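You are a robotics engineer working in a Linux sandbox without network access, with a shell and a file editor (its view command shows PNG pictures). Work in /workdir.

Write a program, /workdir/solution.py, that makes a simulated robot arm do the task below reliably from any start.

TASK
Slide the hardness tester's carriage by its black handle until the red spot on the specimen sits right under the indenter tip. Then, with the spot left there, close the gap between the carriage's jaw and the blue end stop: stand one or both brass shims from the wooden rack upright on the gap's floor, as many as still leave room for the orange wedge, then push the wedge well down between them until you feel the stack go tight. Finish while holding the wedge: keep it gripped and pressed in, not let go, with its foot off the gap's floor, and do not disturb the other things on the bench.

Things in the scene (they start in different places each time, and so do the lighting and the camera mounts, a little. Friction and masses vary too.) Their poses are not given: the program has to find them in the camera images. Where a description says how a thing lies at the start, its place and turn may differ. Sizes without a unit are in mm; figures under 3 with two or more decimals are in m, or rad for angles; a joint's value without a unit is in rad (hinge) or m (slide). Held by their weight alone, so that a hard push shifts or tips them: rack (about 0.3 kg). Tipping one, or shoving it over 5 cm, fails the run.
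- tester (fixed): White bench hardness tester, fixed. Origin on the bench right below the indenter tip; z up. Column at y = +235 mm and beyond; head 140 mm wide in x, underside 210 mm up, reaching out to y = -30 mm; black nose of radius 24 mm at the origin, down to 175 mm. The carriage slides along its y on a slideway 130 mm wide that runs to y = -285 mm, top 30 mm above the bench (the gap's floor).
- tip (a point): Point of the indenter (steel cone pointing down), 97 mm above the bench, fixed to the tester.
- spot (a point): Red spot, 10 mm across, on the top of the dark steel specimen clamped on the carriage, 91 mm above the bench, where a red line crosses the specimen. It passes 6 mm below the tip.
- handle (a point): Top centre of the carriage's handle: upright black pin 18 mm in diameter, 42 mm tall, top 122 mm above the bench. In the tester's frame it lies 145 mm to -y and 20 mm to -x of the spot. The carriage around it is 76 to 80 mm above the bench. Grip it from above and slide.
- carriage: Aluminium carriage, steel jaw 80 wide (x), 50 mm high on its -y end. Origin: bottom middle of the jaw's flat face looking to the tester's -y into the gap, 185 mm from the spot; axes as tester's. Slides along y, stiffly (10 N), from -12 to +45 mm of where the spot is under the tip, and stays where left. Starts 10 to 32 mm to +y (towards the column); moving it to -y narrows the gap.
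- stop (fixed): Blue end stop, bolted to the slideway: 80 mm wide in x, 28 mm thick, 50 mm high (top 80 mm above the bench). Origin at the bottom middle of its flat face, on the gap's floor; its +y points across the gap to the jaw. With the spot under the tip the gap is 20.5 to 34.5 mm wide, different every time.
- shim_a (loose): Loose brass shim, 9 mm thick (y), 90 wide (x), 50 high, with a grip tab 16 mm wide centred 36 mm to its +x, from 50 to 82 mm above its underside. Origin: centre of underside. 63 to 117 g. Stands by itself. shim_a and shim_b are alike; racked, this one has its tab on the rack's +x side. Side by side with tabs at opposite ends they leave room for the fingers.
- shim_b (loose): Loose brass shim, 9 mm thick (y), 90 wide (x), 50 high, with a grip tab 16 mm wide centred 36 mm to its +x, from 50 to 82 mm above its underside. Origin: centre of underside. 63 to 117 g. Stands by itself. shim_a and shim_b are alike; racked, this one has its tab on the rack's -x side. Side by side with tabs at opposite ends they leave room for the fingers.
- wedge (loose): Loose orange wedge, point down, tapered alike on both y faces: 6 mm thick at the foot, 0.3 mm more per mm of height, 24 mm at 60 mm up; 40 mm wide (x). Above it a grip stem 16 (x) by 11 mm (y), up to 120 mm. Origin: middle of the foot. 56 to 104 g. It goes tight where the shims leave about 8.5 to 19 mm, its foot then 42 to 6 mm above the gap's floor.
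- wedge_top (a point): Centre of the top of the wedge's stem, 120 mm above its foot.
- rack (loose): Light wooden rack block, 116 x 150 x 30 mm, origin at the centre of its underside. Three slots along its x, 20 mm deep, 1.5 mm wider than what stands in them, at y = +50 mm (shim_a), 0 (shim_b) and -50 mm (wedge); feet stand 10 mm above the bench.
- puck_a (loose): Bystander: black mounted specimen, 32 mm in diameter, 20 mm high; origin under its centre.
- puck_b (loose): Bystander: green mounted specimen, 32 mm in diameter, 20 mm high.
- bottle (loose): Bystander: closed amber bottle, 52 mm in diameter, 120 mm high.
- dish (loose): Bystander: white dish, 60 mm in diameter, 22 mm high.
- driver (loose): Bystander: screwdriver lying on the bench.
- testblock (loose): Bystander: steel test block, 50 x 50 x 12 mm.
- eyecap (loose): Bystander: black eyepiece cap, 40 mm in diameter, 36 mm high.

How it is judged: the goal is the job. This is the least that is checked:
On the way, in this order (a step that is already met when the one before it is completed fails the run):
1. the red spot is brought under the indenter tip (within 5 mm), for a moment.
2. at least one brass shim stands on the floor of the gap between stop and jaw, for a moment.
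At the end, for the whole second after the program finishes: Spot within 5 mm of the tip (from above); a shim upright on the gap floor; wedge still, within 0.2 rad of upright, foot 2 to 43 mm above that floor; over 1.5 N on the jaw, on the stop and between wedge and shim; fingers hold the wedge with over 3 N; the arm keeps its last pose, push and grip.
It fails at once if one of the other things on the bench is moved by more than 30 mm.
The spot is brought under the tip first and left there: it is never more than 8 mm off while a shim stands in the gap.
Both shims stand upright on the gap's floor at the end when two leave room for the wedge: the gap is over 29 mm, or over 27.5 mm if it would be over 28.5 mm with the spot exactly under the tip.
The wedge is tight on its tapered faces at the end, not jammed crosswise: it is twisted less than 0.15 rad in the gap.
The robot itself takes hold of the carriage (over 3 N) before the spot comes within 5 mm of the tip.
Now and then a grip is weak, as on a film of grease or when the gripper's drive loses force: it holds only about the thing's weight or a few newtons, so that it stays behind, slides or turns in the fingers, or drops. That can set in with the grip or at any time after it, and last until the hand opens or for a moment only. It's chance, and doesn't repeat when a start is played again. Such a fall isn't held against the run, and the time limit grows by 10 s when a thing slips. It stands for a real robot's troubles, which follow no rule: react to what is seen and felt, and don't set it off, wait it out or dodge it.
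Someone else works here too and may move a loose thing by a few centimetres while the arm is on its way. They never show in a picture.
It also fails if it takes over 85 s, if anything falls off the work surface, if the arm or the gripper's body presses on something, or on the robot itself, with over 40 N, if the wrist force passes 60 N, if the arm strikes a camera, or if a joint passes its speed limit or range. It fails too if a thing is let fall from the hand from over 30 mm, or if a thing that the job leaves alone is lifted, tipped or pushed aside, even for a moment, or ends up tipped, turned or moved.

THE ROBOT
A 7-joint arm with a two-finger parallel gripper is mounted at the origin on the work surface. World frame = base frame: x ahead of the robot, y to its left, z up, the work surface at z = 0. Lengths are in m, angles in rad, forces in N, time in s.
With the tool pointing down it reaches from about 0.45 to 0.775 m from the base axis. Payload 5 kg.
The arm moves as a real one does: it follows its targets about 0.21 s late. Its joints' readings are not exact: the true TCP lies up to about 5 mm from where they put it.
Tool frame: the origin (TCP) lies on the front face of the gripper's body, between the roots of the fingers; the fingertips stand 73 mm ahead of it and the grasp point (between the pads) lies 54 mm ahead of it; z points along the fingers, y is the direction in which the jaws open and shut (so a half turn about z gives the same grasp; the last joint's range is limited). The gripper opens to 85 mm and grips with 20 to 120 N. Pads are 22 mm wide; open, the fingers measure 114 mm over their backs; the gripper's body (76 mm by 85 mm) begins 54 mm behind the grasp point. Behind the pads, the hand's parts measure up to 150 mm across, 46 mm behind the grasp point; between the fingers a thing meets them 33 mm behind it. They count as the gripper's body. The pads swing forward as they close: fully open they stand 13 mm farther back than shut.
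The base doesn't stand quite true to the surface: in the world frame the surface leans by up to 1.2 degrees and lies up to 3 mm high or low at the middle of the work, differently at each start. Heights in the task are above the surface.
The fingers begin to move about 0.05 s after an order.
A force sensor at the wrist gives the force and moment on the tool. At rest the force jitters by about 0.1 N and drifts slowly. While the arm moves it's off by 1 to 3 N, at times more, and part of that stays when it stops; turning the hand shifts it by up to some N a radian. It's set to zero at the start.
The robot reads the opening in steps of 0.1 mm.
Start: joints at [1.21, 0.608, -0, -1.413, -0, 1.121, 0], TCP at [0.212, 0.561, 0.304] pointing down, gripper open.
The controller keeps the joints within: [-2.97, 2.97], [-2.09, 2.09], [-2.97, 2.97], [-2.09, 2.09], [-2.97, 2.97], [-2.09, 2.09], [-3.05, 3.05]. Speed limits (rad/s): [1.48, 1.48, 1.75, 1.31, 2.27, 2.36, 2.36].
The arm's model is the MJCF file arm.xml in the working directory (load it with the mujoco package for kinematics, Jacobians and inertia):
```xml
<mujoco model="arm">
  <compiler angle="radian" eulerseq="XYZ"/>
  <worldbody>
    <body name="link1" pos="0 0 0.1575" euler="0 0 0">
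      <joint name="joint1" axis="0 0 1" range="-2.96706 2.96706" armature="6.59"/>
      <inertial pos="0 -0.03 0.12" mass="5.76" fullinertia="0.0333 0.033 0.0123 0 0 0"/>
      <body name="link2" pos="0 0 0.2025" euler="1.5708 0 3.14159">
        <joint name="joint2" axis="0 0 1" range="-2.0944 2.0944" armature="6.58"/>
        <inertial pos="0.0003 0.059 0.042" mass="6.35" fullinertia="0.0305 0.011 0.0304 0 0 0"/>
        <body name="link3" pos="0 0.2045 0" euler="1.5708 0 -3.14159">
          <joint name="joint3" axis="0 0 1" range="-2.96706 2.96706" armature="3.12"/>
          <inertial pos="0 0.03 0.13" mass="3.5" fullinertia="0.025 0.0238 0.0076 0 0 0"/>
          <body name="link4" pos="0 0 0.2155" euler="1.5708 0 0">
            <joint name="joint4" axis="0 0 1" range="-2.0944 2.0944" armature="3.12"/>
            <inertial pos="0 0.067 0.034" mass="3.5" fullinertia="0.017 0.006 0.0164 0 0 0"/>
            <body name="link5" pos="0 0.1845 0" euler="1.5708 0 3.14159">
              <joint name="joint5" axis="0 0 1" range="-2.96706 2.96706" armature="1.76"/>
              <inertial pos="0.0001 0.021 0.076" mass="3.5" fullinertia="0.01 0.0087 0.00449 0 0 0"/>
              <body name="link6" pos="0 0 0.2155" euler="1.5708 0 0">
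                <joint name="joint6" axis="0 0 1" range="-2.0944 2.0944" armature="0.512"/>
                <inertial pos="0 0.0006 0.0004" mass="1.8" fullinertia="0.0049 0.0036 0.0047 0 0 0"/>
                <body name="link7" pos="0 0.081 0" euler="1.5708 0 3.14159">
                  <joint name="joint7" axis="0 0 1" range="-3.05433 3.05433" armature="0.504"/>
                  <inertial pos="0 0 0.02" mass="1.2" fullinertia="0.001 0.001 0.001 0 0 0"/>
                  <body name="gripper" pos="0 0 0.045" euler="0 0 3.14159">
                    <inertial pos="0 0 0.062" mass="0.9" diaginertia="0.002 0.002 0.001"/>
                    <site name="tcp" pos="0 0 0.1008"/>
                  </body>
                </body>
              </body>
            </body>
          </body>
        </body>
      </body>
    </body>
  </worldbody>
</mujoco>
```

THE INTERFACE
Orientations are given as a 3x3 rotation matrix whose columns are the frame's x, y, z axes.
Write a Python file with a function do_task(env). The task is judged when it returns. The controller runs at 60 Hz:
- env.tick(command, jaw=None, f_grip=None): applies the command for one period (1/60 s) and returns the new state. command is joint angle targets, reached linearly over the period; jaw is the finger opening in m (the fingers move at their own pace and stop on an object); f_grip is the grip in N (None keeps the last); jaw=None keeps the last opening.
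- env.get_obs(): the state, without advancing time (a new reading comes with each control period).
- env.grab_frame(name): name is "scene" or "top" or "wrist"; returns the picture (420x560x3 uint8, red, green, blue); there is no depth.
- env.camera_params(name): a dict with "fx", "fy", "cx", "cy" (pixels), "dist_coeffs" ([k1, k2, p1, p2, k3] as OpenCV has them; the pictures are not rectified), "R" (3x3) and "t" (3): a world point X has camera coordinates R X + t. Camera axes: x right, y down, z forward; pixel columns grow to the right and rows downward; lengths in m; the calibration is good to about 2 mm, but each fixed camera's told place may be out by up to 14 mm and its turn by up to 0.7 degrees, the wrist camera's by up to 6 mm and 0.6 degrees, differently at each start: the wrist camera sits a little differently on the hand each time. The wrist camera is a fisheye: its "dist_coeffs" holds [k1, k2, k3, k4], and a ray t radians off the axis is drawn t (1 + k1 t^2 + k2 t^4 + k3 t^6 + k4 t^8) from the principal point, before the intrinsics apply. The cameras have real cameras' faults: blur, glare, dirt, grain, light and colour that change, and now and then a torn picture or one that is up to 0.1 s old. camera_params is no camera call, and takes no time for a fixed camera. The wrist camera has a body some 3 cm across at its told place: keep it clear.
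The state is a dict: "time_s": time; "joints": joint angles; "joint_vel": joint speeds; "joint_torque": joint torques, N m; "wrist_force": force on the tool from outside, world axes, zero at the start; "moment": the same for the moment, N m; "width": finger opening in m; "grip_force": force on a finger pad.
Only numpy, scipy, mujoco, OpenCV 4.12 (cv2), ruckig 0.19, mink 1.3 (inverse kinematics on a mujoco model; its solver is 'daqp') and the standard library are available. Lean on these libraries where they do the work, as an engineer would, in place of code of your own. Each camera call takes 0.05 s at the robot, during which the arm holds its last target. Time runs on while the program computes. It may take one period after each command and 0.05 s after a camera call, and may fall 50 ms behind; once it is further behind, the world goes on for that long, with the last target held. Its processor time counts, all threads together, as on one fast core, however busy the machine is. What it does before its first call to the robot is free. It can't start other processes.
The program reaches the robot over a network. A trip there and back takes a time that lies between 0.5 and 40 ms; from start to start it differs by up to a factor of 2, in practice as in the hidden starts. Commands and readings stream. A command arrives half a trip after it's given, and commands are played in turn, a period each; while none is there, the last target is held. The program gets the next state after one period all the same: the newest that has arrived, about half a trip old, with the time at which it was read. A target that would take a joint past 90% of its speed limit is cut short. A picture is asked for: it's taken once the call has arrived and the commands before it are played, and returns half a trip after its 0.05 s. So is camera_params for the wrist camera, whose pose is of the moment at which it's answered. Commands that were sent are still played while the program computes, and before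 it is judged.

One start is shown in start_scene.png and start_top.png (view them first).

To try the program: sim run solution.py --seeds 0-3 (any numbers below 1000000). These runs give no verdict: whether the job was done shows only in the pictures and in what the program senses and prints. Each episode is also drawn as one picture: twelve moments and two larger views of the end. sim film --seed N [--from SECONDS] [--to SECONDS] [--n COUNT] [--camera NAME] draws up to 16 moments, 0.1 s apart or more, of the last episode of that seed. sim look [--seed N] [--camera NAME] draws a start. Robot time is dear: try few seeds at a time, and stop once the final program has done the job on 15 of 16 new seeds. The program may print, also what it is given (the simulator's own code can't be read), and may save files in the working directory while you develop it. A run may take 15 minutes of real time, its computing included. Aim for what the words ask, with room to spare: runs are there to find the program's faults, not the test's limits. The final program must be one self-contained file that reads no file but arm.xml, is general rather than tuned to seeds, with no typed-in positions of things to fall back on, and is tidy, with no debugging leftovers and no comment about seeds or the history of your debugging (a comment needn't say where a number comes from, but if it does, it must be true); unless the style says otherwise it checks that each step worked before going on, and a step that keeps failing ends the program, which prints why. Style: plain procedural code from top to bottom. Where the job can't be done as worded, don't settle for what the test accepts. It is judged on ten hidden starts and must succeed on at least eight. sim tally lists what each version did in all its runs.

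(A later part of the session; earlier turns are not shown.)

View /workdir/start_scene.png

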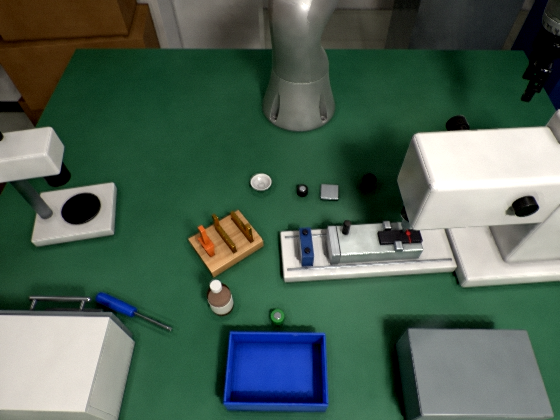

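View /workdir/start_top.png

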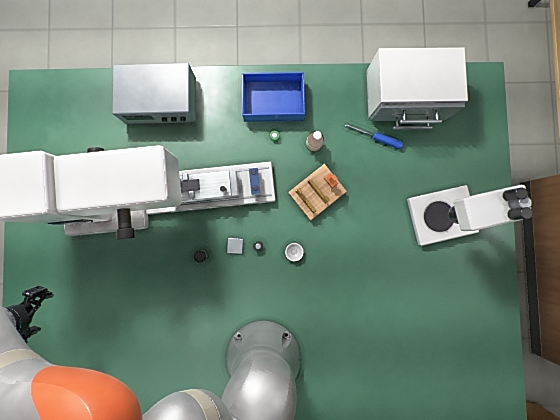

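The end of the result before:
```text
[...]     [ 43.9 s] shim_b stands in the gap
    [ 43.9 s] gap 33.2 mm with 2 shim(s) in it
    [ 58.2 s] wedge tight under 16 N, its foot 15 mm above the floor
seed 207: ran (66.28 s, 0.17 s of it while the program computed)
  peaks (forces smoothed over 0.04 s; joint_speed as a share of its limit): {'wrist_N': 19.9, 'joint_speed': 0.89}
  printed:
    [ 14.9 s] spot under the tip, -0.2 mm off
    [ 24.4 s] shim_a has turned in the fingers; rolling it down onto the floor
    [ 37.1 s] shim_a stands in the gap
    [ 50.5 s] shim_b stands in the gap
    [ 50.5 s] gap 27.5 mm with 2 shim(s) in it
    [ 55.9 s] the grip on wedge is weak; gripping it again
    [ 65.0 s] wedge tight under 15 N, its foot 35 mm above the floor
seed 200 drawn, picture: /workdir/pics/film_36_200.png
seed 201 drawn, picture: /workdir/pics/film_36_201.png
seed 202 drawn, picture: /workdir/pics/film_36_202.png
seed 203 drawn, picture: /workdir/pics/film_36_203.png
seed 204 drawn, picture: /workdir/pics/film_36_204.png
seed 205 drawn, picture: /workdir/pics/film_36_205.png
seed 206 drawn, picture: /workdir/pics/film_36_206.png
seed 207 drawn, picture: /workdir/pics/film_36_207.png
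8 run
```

```bash
cd /workdir; sim film --seed 207 --from 20 --to 35 --n 16 --camera wrist; sim film --seed 203 --from 33 --to 41 --n 12 --camera wrist; sim film --seed 200 --from 15 --to 25 --n 12 --camera scene; sim run solution.py --seeds 208-215
```

```text
picture: /workdir/pics/part_1_207.png
picture: /workdir/pics/part_2_203.png
picture: /workdir/pics/part_3_200.png
seed 208: ran (44.39 s, 0.17 s of it while the program computed)
  peaks (forces smoothed over 0.04 s; joint_speed as a share of its limit): {'wrist_N': 13.61, 'joint_speed': 0.87}
  printed:
    [ 14.7 s] spot under the tip, +0.2 mm off
    [ 29.0 s] shim_a stands in the gap
    [ 29.0 s] gap 23.1 mm with 1 shim(s) in it
    [ 43.1 s] wedge tight under 14 N, its foot 21 mm above the floor
seed 209: ran (45.79 s, 0.21 s of it while the program computed)
  peaks (forces smoothed over 0.04 s; joint_speed as a share of its limit): {'wrist_N': 13.62, 'joint_speed': 0.89}
  printed:
    [ 14.7 s] spot under the tip, +0.1 mm off
    [ 20.0 s] the grip on shim_a is weak; gripping it again
    [ 30.6 s] shim_a stands in the gap
    [ 30.6 s] gap 24.3 mm with 1 shim(s) in it
    [ 44.5 s] wedge tight under 15 N, its foot 16 mm above the floor
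seed 210: ran (47.51 s, 0.18 s of it while the program computed)
  peaks (forces smoothed over 0.04 s; joint_speed as a share of its limit): {'wrist_N': 17.37, 'joint_speed': 0.89}
  printed:
    [ 15.4 s] spot under the tip, +0.2 mm off
    [ 31.3 s] shim_a stands in the gap
    [ 31.3 s] gap 25.8 mm with 1 shim(s) in it
    [ 46.2 s] wedge tight under 18 N, its foot 11 mm above the floor
seed 211: ran (43.63 s, 0.14 s of it while the program computed)
  peaks (forces smoothed over 0.04 s; joint_speed as a share of its limit): {'wrist_N': 13.91, 'joint_speed': 0.88}
  printed:
    [ 14.6 s] spot under the tip, +0.1 mm off
    [ 28.7 s] shim_a stands in the gap
    [ 28.7 s] gap 20.4 mm with 1 shim(s) in it
    [ 42.3 s] wedge tight under 14 N, its foot 30 mm above the floor
seed 212: ran (54.94 s, 0.21 s of it while the program computed)
  peaks (forces smoothed over 0.04 s; joint_speed as a share of its limit): {'wrist_N': 22.45, 'joint_speed': 0.89}
  printed:
    [ 14.6 s] spot under the tip, +0.0 mm off
    [ 27.8 s] shim_a stands in the gap
    [ 40.9 s] shim_b stands in the gap
    [ 40.9 s] gap 32.6 mm with 2 shim(s) in it
    [ 53.6 s] wedge tight under 16 N, its foot 20 mm above the floor
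seed 213: ran (47.58 s, 0.17 s of it while the program computed)
  peaks (forces smoothed over 0.04 s; joint_speed as a share of its limit): {'wrist_N': 15.3, 'joint_speed': 0.89}
  printed:
    [ 14.7 s] spot under the tip, -1.0 mm off
    [ 28.4 s] shim_a stands in the gap
    [ 28.4 s] gap 21.8 mm with 1 shim(s) in it
    [ 33.7 s] the grip on wedge is weak; gripping it again
    [ 44.3 s] the wedge is not firmly in at the expected depth; gripping it again
    [ 46.2 s] wedge tight under 15 N, its foot 26 mm above the floor
seed 214: ran (51.19 s, 0.18 s of it while the program computed)
  peaks (forces smoothed over 0.04 s; joint_speed as a share of its limit): {'wrist_N': 26.6, 'joint_speed': 0.86}
  printed:
    [ 14.8 s] spot under the tip, -0.5 mm off
    [ 24.8 s] shim_a has turned in the fingers; rolling it down onto the floor
    [ 35.9 s] shim_a stands in the gap
    [ 35.9 s] gap 21.7 mm with 1 shim(s) in it
    [ 49.9 s] wedge tight under 14 N, its foot 20 mm above the floor
seed 215: ran (58.54 s, 0.27 s of it while the program computed)
  peaks (forces smoothed over 0.04 s; joint_speed as a share of its limit): {'wrist_N': 13.9, 'joint_speed': 0.85}
  printed:
    [ 15.3 s] spot under the tip, +0.6 mm off
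    [ 29.4 s] shim_a stands in the gap
    [ 43.2 s] shim_b stands in the gap
    [ 43.2 s] gap 32.6 mm with 2 shim(s) in it
    [ 57.2 s] wedge tight under 15 N, its foot 19 mm above the floor
seed 208 drawn, picture: /workdir/pics/film_44_208.png
seed 209 drawn, picture: /workdir/pics/film_44_209.png
seed 210 drawn, picture: /workdir/pics/film_44_210.png
seed 211 drawn, picture: /workdir/pics/film_44_211.png
seed 212 drawn, picture: /workdir/pics/film_44_212.png
seed 213 drawn, picture: /workdir/pics/film_44_213.png
seed 214 drawn, picture: /workdir/pics/film_44_214.png
seed 215 drawn, picture: /workdir/pics/film_44_215.png
8 run
```

```bash
cd /workdir; sim film --seed 214 --from 20 --to 35 --n 16 --camera wrist; python - <<'E'
import cv2,glob,numpy as np
A=[];B=[]
for s in range(200,216):
    im=cv2.imread(glob.glob(f'pics/film_*_{s}.png')[0])
    a=cv2.resize(im[835:965,140:360],None,fx=2,fy=2,interpolation=cv2.INTER_CUBIC); cv2.putText(a,str(s),(5,22),0,.8,(0,255,255),2); A.append(a)
    b=np.vstack([im[30:200,30:240],im[480:650,930:1140]]); cv2.putText(b,str(s),(5,22),0,.7,(0,255,255),2); B.append(b)
cv2.imwrite('m0.png',np.vstack([np.hstack(A[i:i+4]) for i in range(0,16,4)]))
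cv2.imwrite('m1.png',np.vstack([np.hstack(B[i:i+8]) for i in range(0,16,8)]))
E
sim tally | tail -20
```

View /workdir/m0.png

View /workdir/m1.png

View /workdir/pics/part_1_207.png

View /workdir/pics/part_2_203.png

View /workdir/pics/part_3_200.png

```text
picture: /workdir/pics/part_4_214.png
version 1, dev/p0.py: 1 runs, on seeds 0; peak wrist force 0 N, highest fall 0 mm, largest shift of a thing to be left alone 0 mm
version 2, dev/g1.py: 3 runs, on seeds 0-2; peak wrist force 2 N, highest fall 0 mm, largest shift of a thing to be left alone 0 mm
version 3, dev/run.py: 2 runs, on seeds 0-1; peak wrist force 24 N, highest fall 0 mm, largest shift of a thing to be left alone 0 mm
version 4, dev/run.py: 4 runs, on seeds 2-5; peak wrist force 22 N, highest fall 0 mm, largest shift of a thing to be left alone 1 mm
version 5, dev/run.py: 4 runs, on seeds 2-4,6; peak wrist force 20 N, highest fall 0 mm, largest shift of a thing to be left alone 0 mm
version 6, dev/run_t.py: 1 runs, on seeds 4; peak wrist force 14 N, highest fall 0 mm, largest shift of a thing to be left alone 0 mm
version 7, dev/run.py: 8 runs, on seeds 7-14; peak wrist force 19 N, highest fall 2 mm, largest shift of a thing to be left alone 0 mm
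version 8, dev/run_t.py: 1 runs, on seeds 8; peak wrist force 25 N, highest fall 6 mm, largest shift of a thing to be left alone 0 mm
version 9, dev/run.py: 3 runs, on seeds 9,105,121; peak wrist force 20 N, highest fall 0 mm, largest shift of a thing to be left alone 0 mm
version 10, dev/run_t.py: 1 runs, on seeds 8; peak wrist force 19 N, highest fall 6 mm, largest shift of a thing to be left alone 0 mm
version 11, solution.py as it stands: 16 runs, on seeds 200-215; peak wrist force 27 N, highest fall 0 mm, largest shift of a thing to be left alone 0 mm
```

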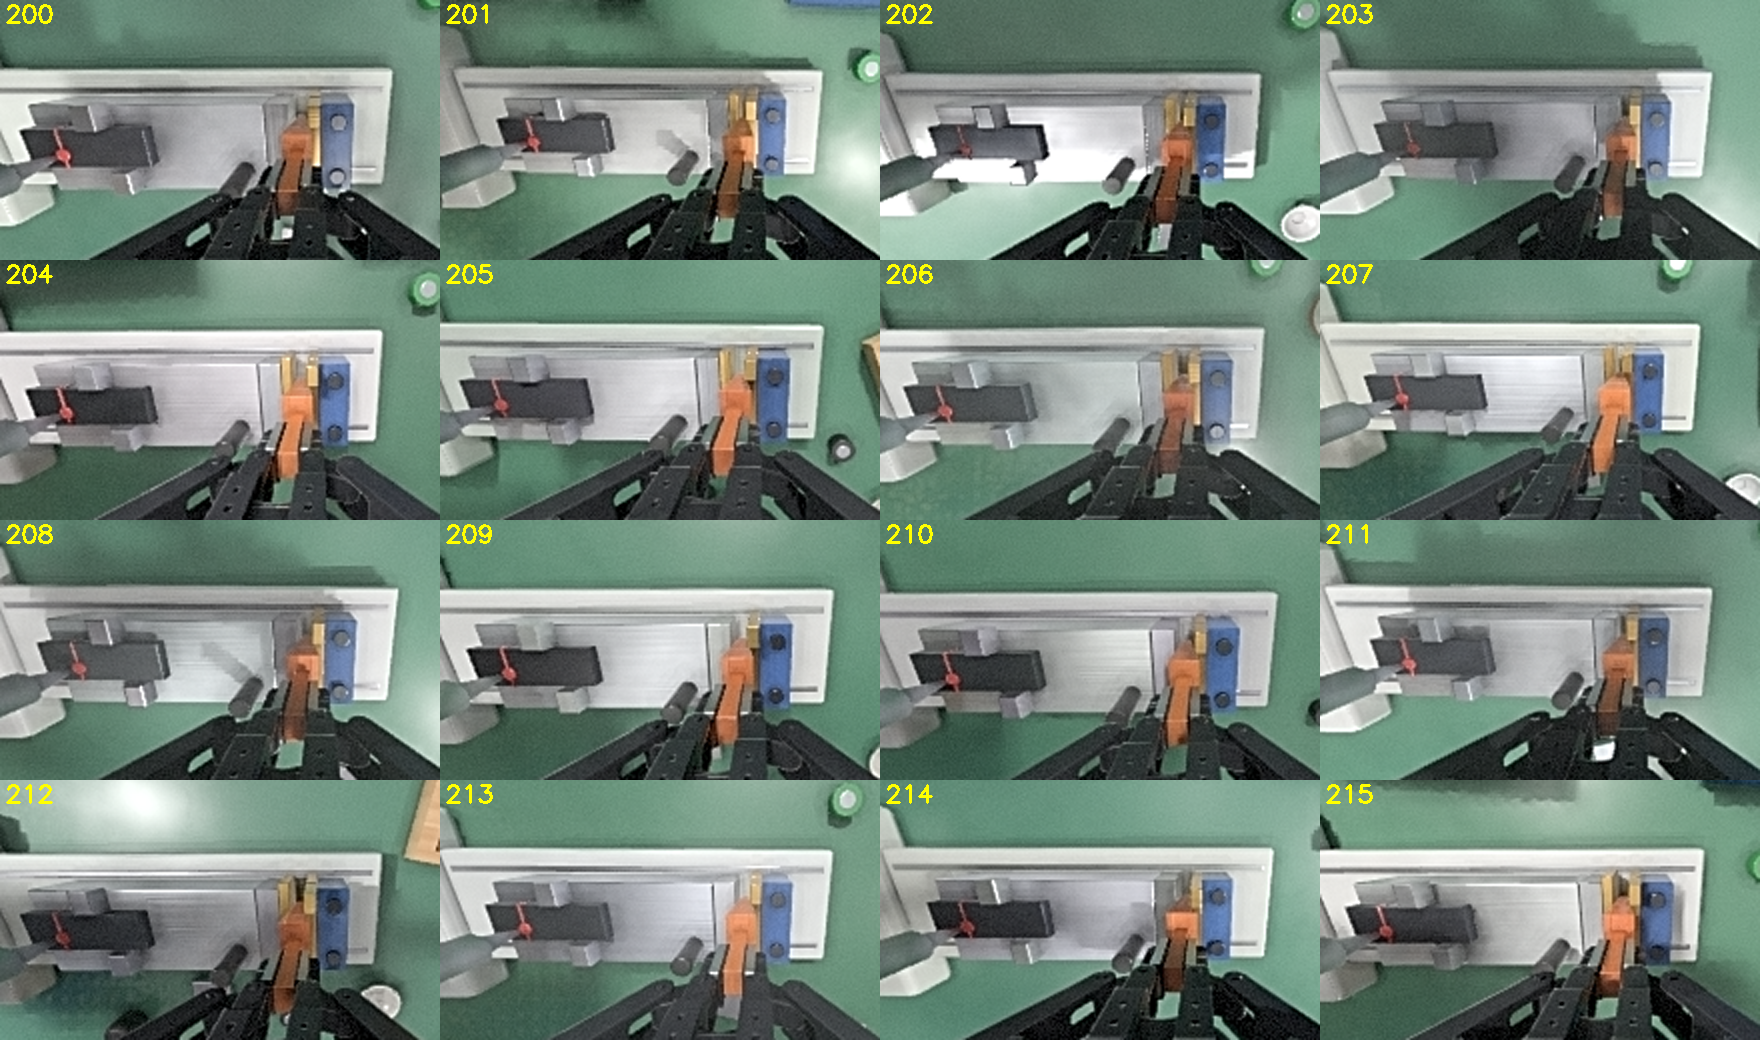

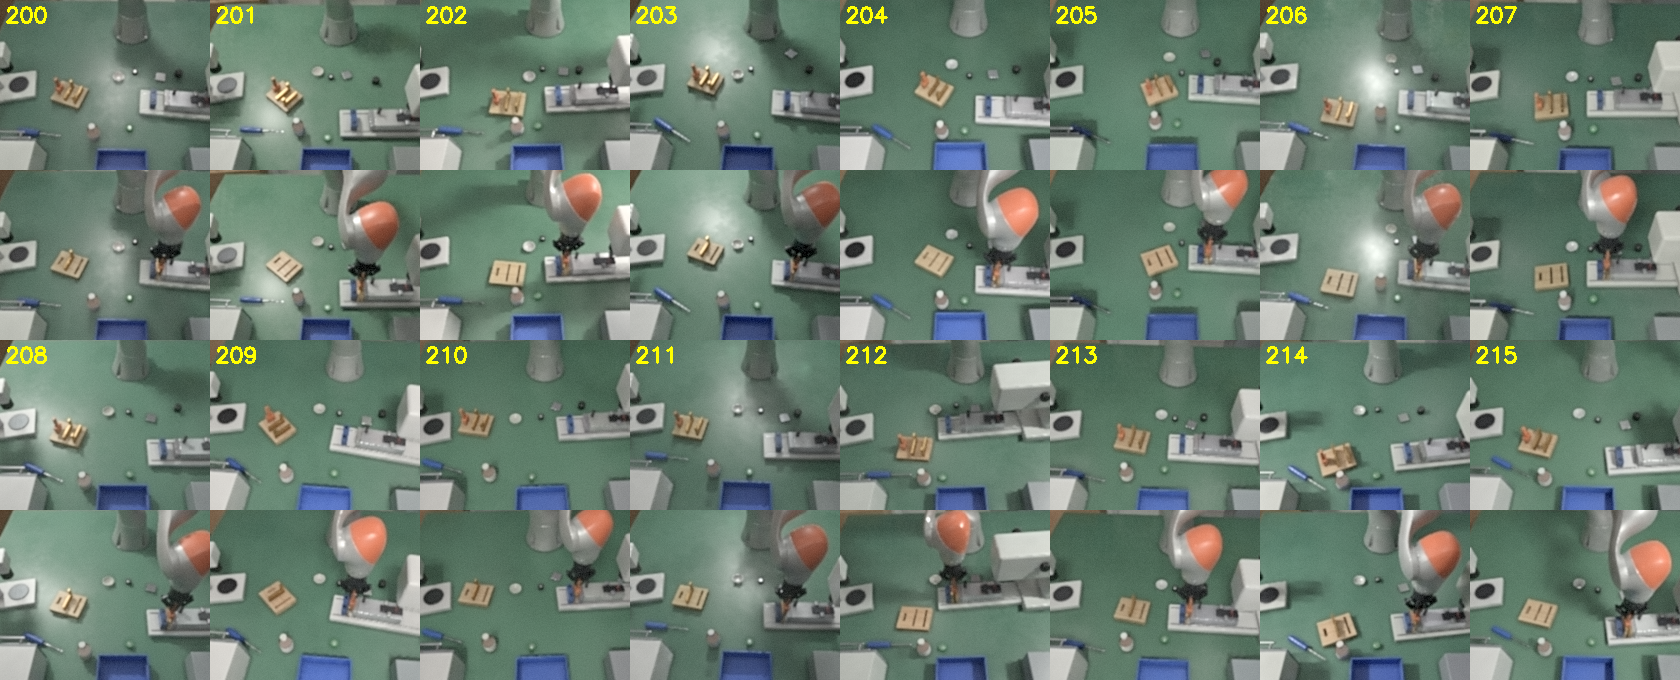

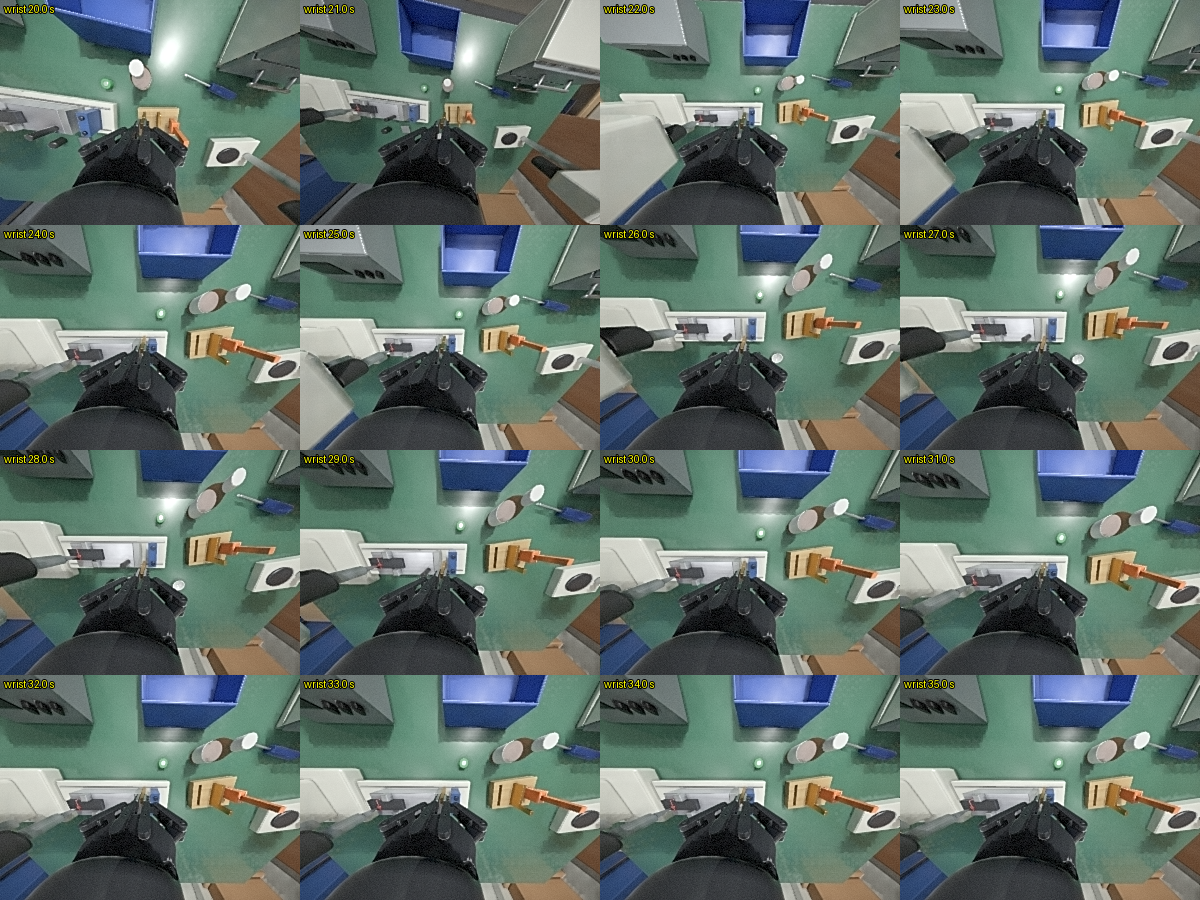

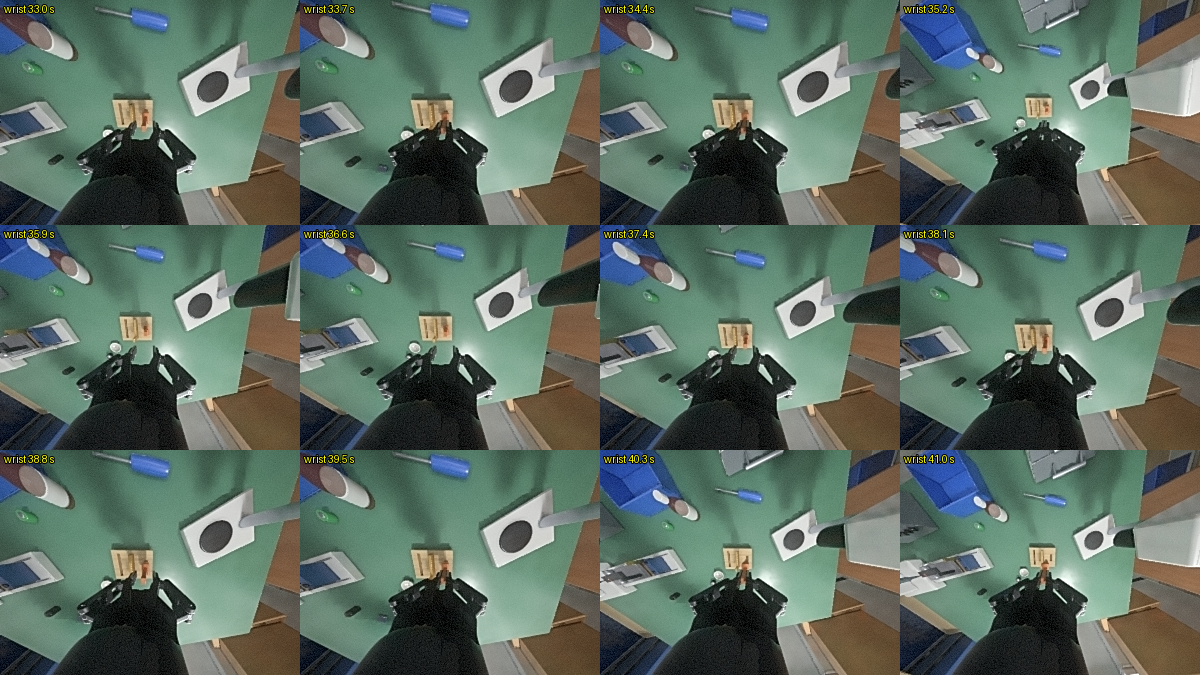

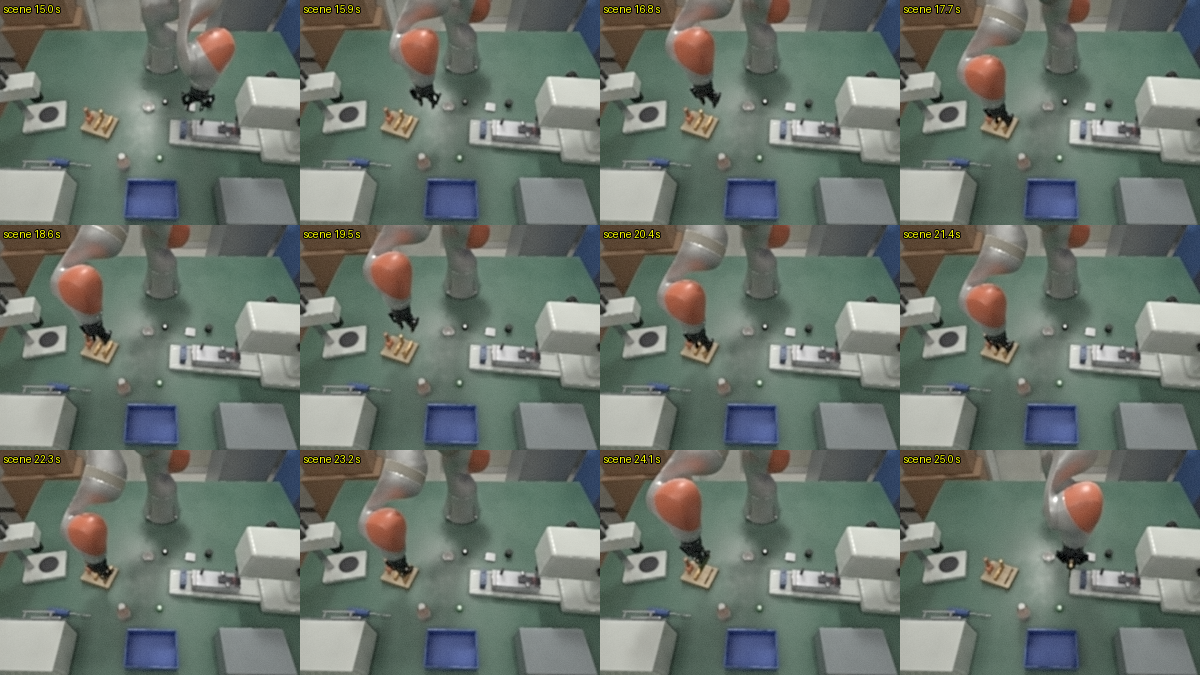

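View /workdir/pics/part_4_214.png

```bash
cd /workdir; md5sum solution.py; wc -l solution.py; grep -n 'open(\|pickle\|DEBUG' solution.py; rm -f a.png b.png m[0-3].png
```

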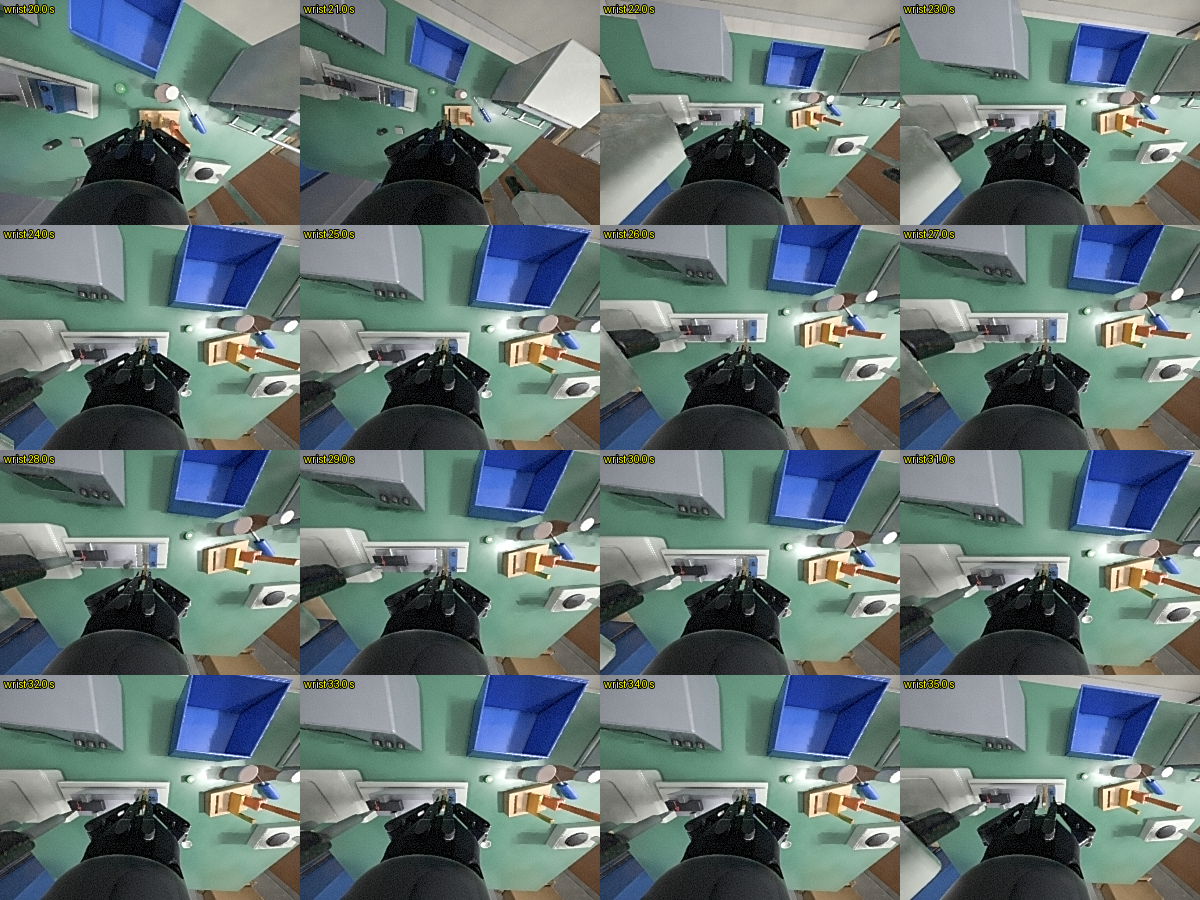

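```text
fe51f805686e692c29cf24b79944588f  solution.py
862 solution.py
```

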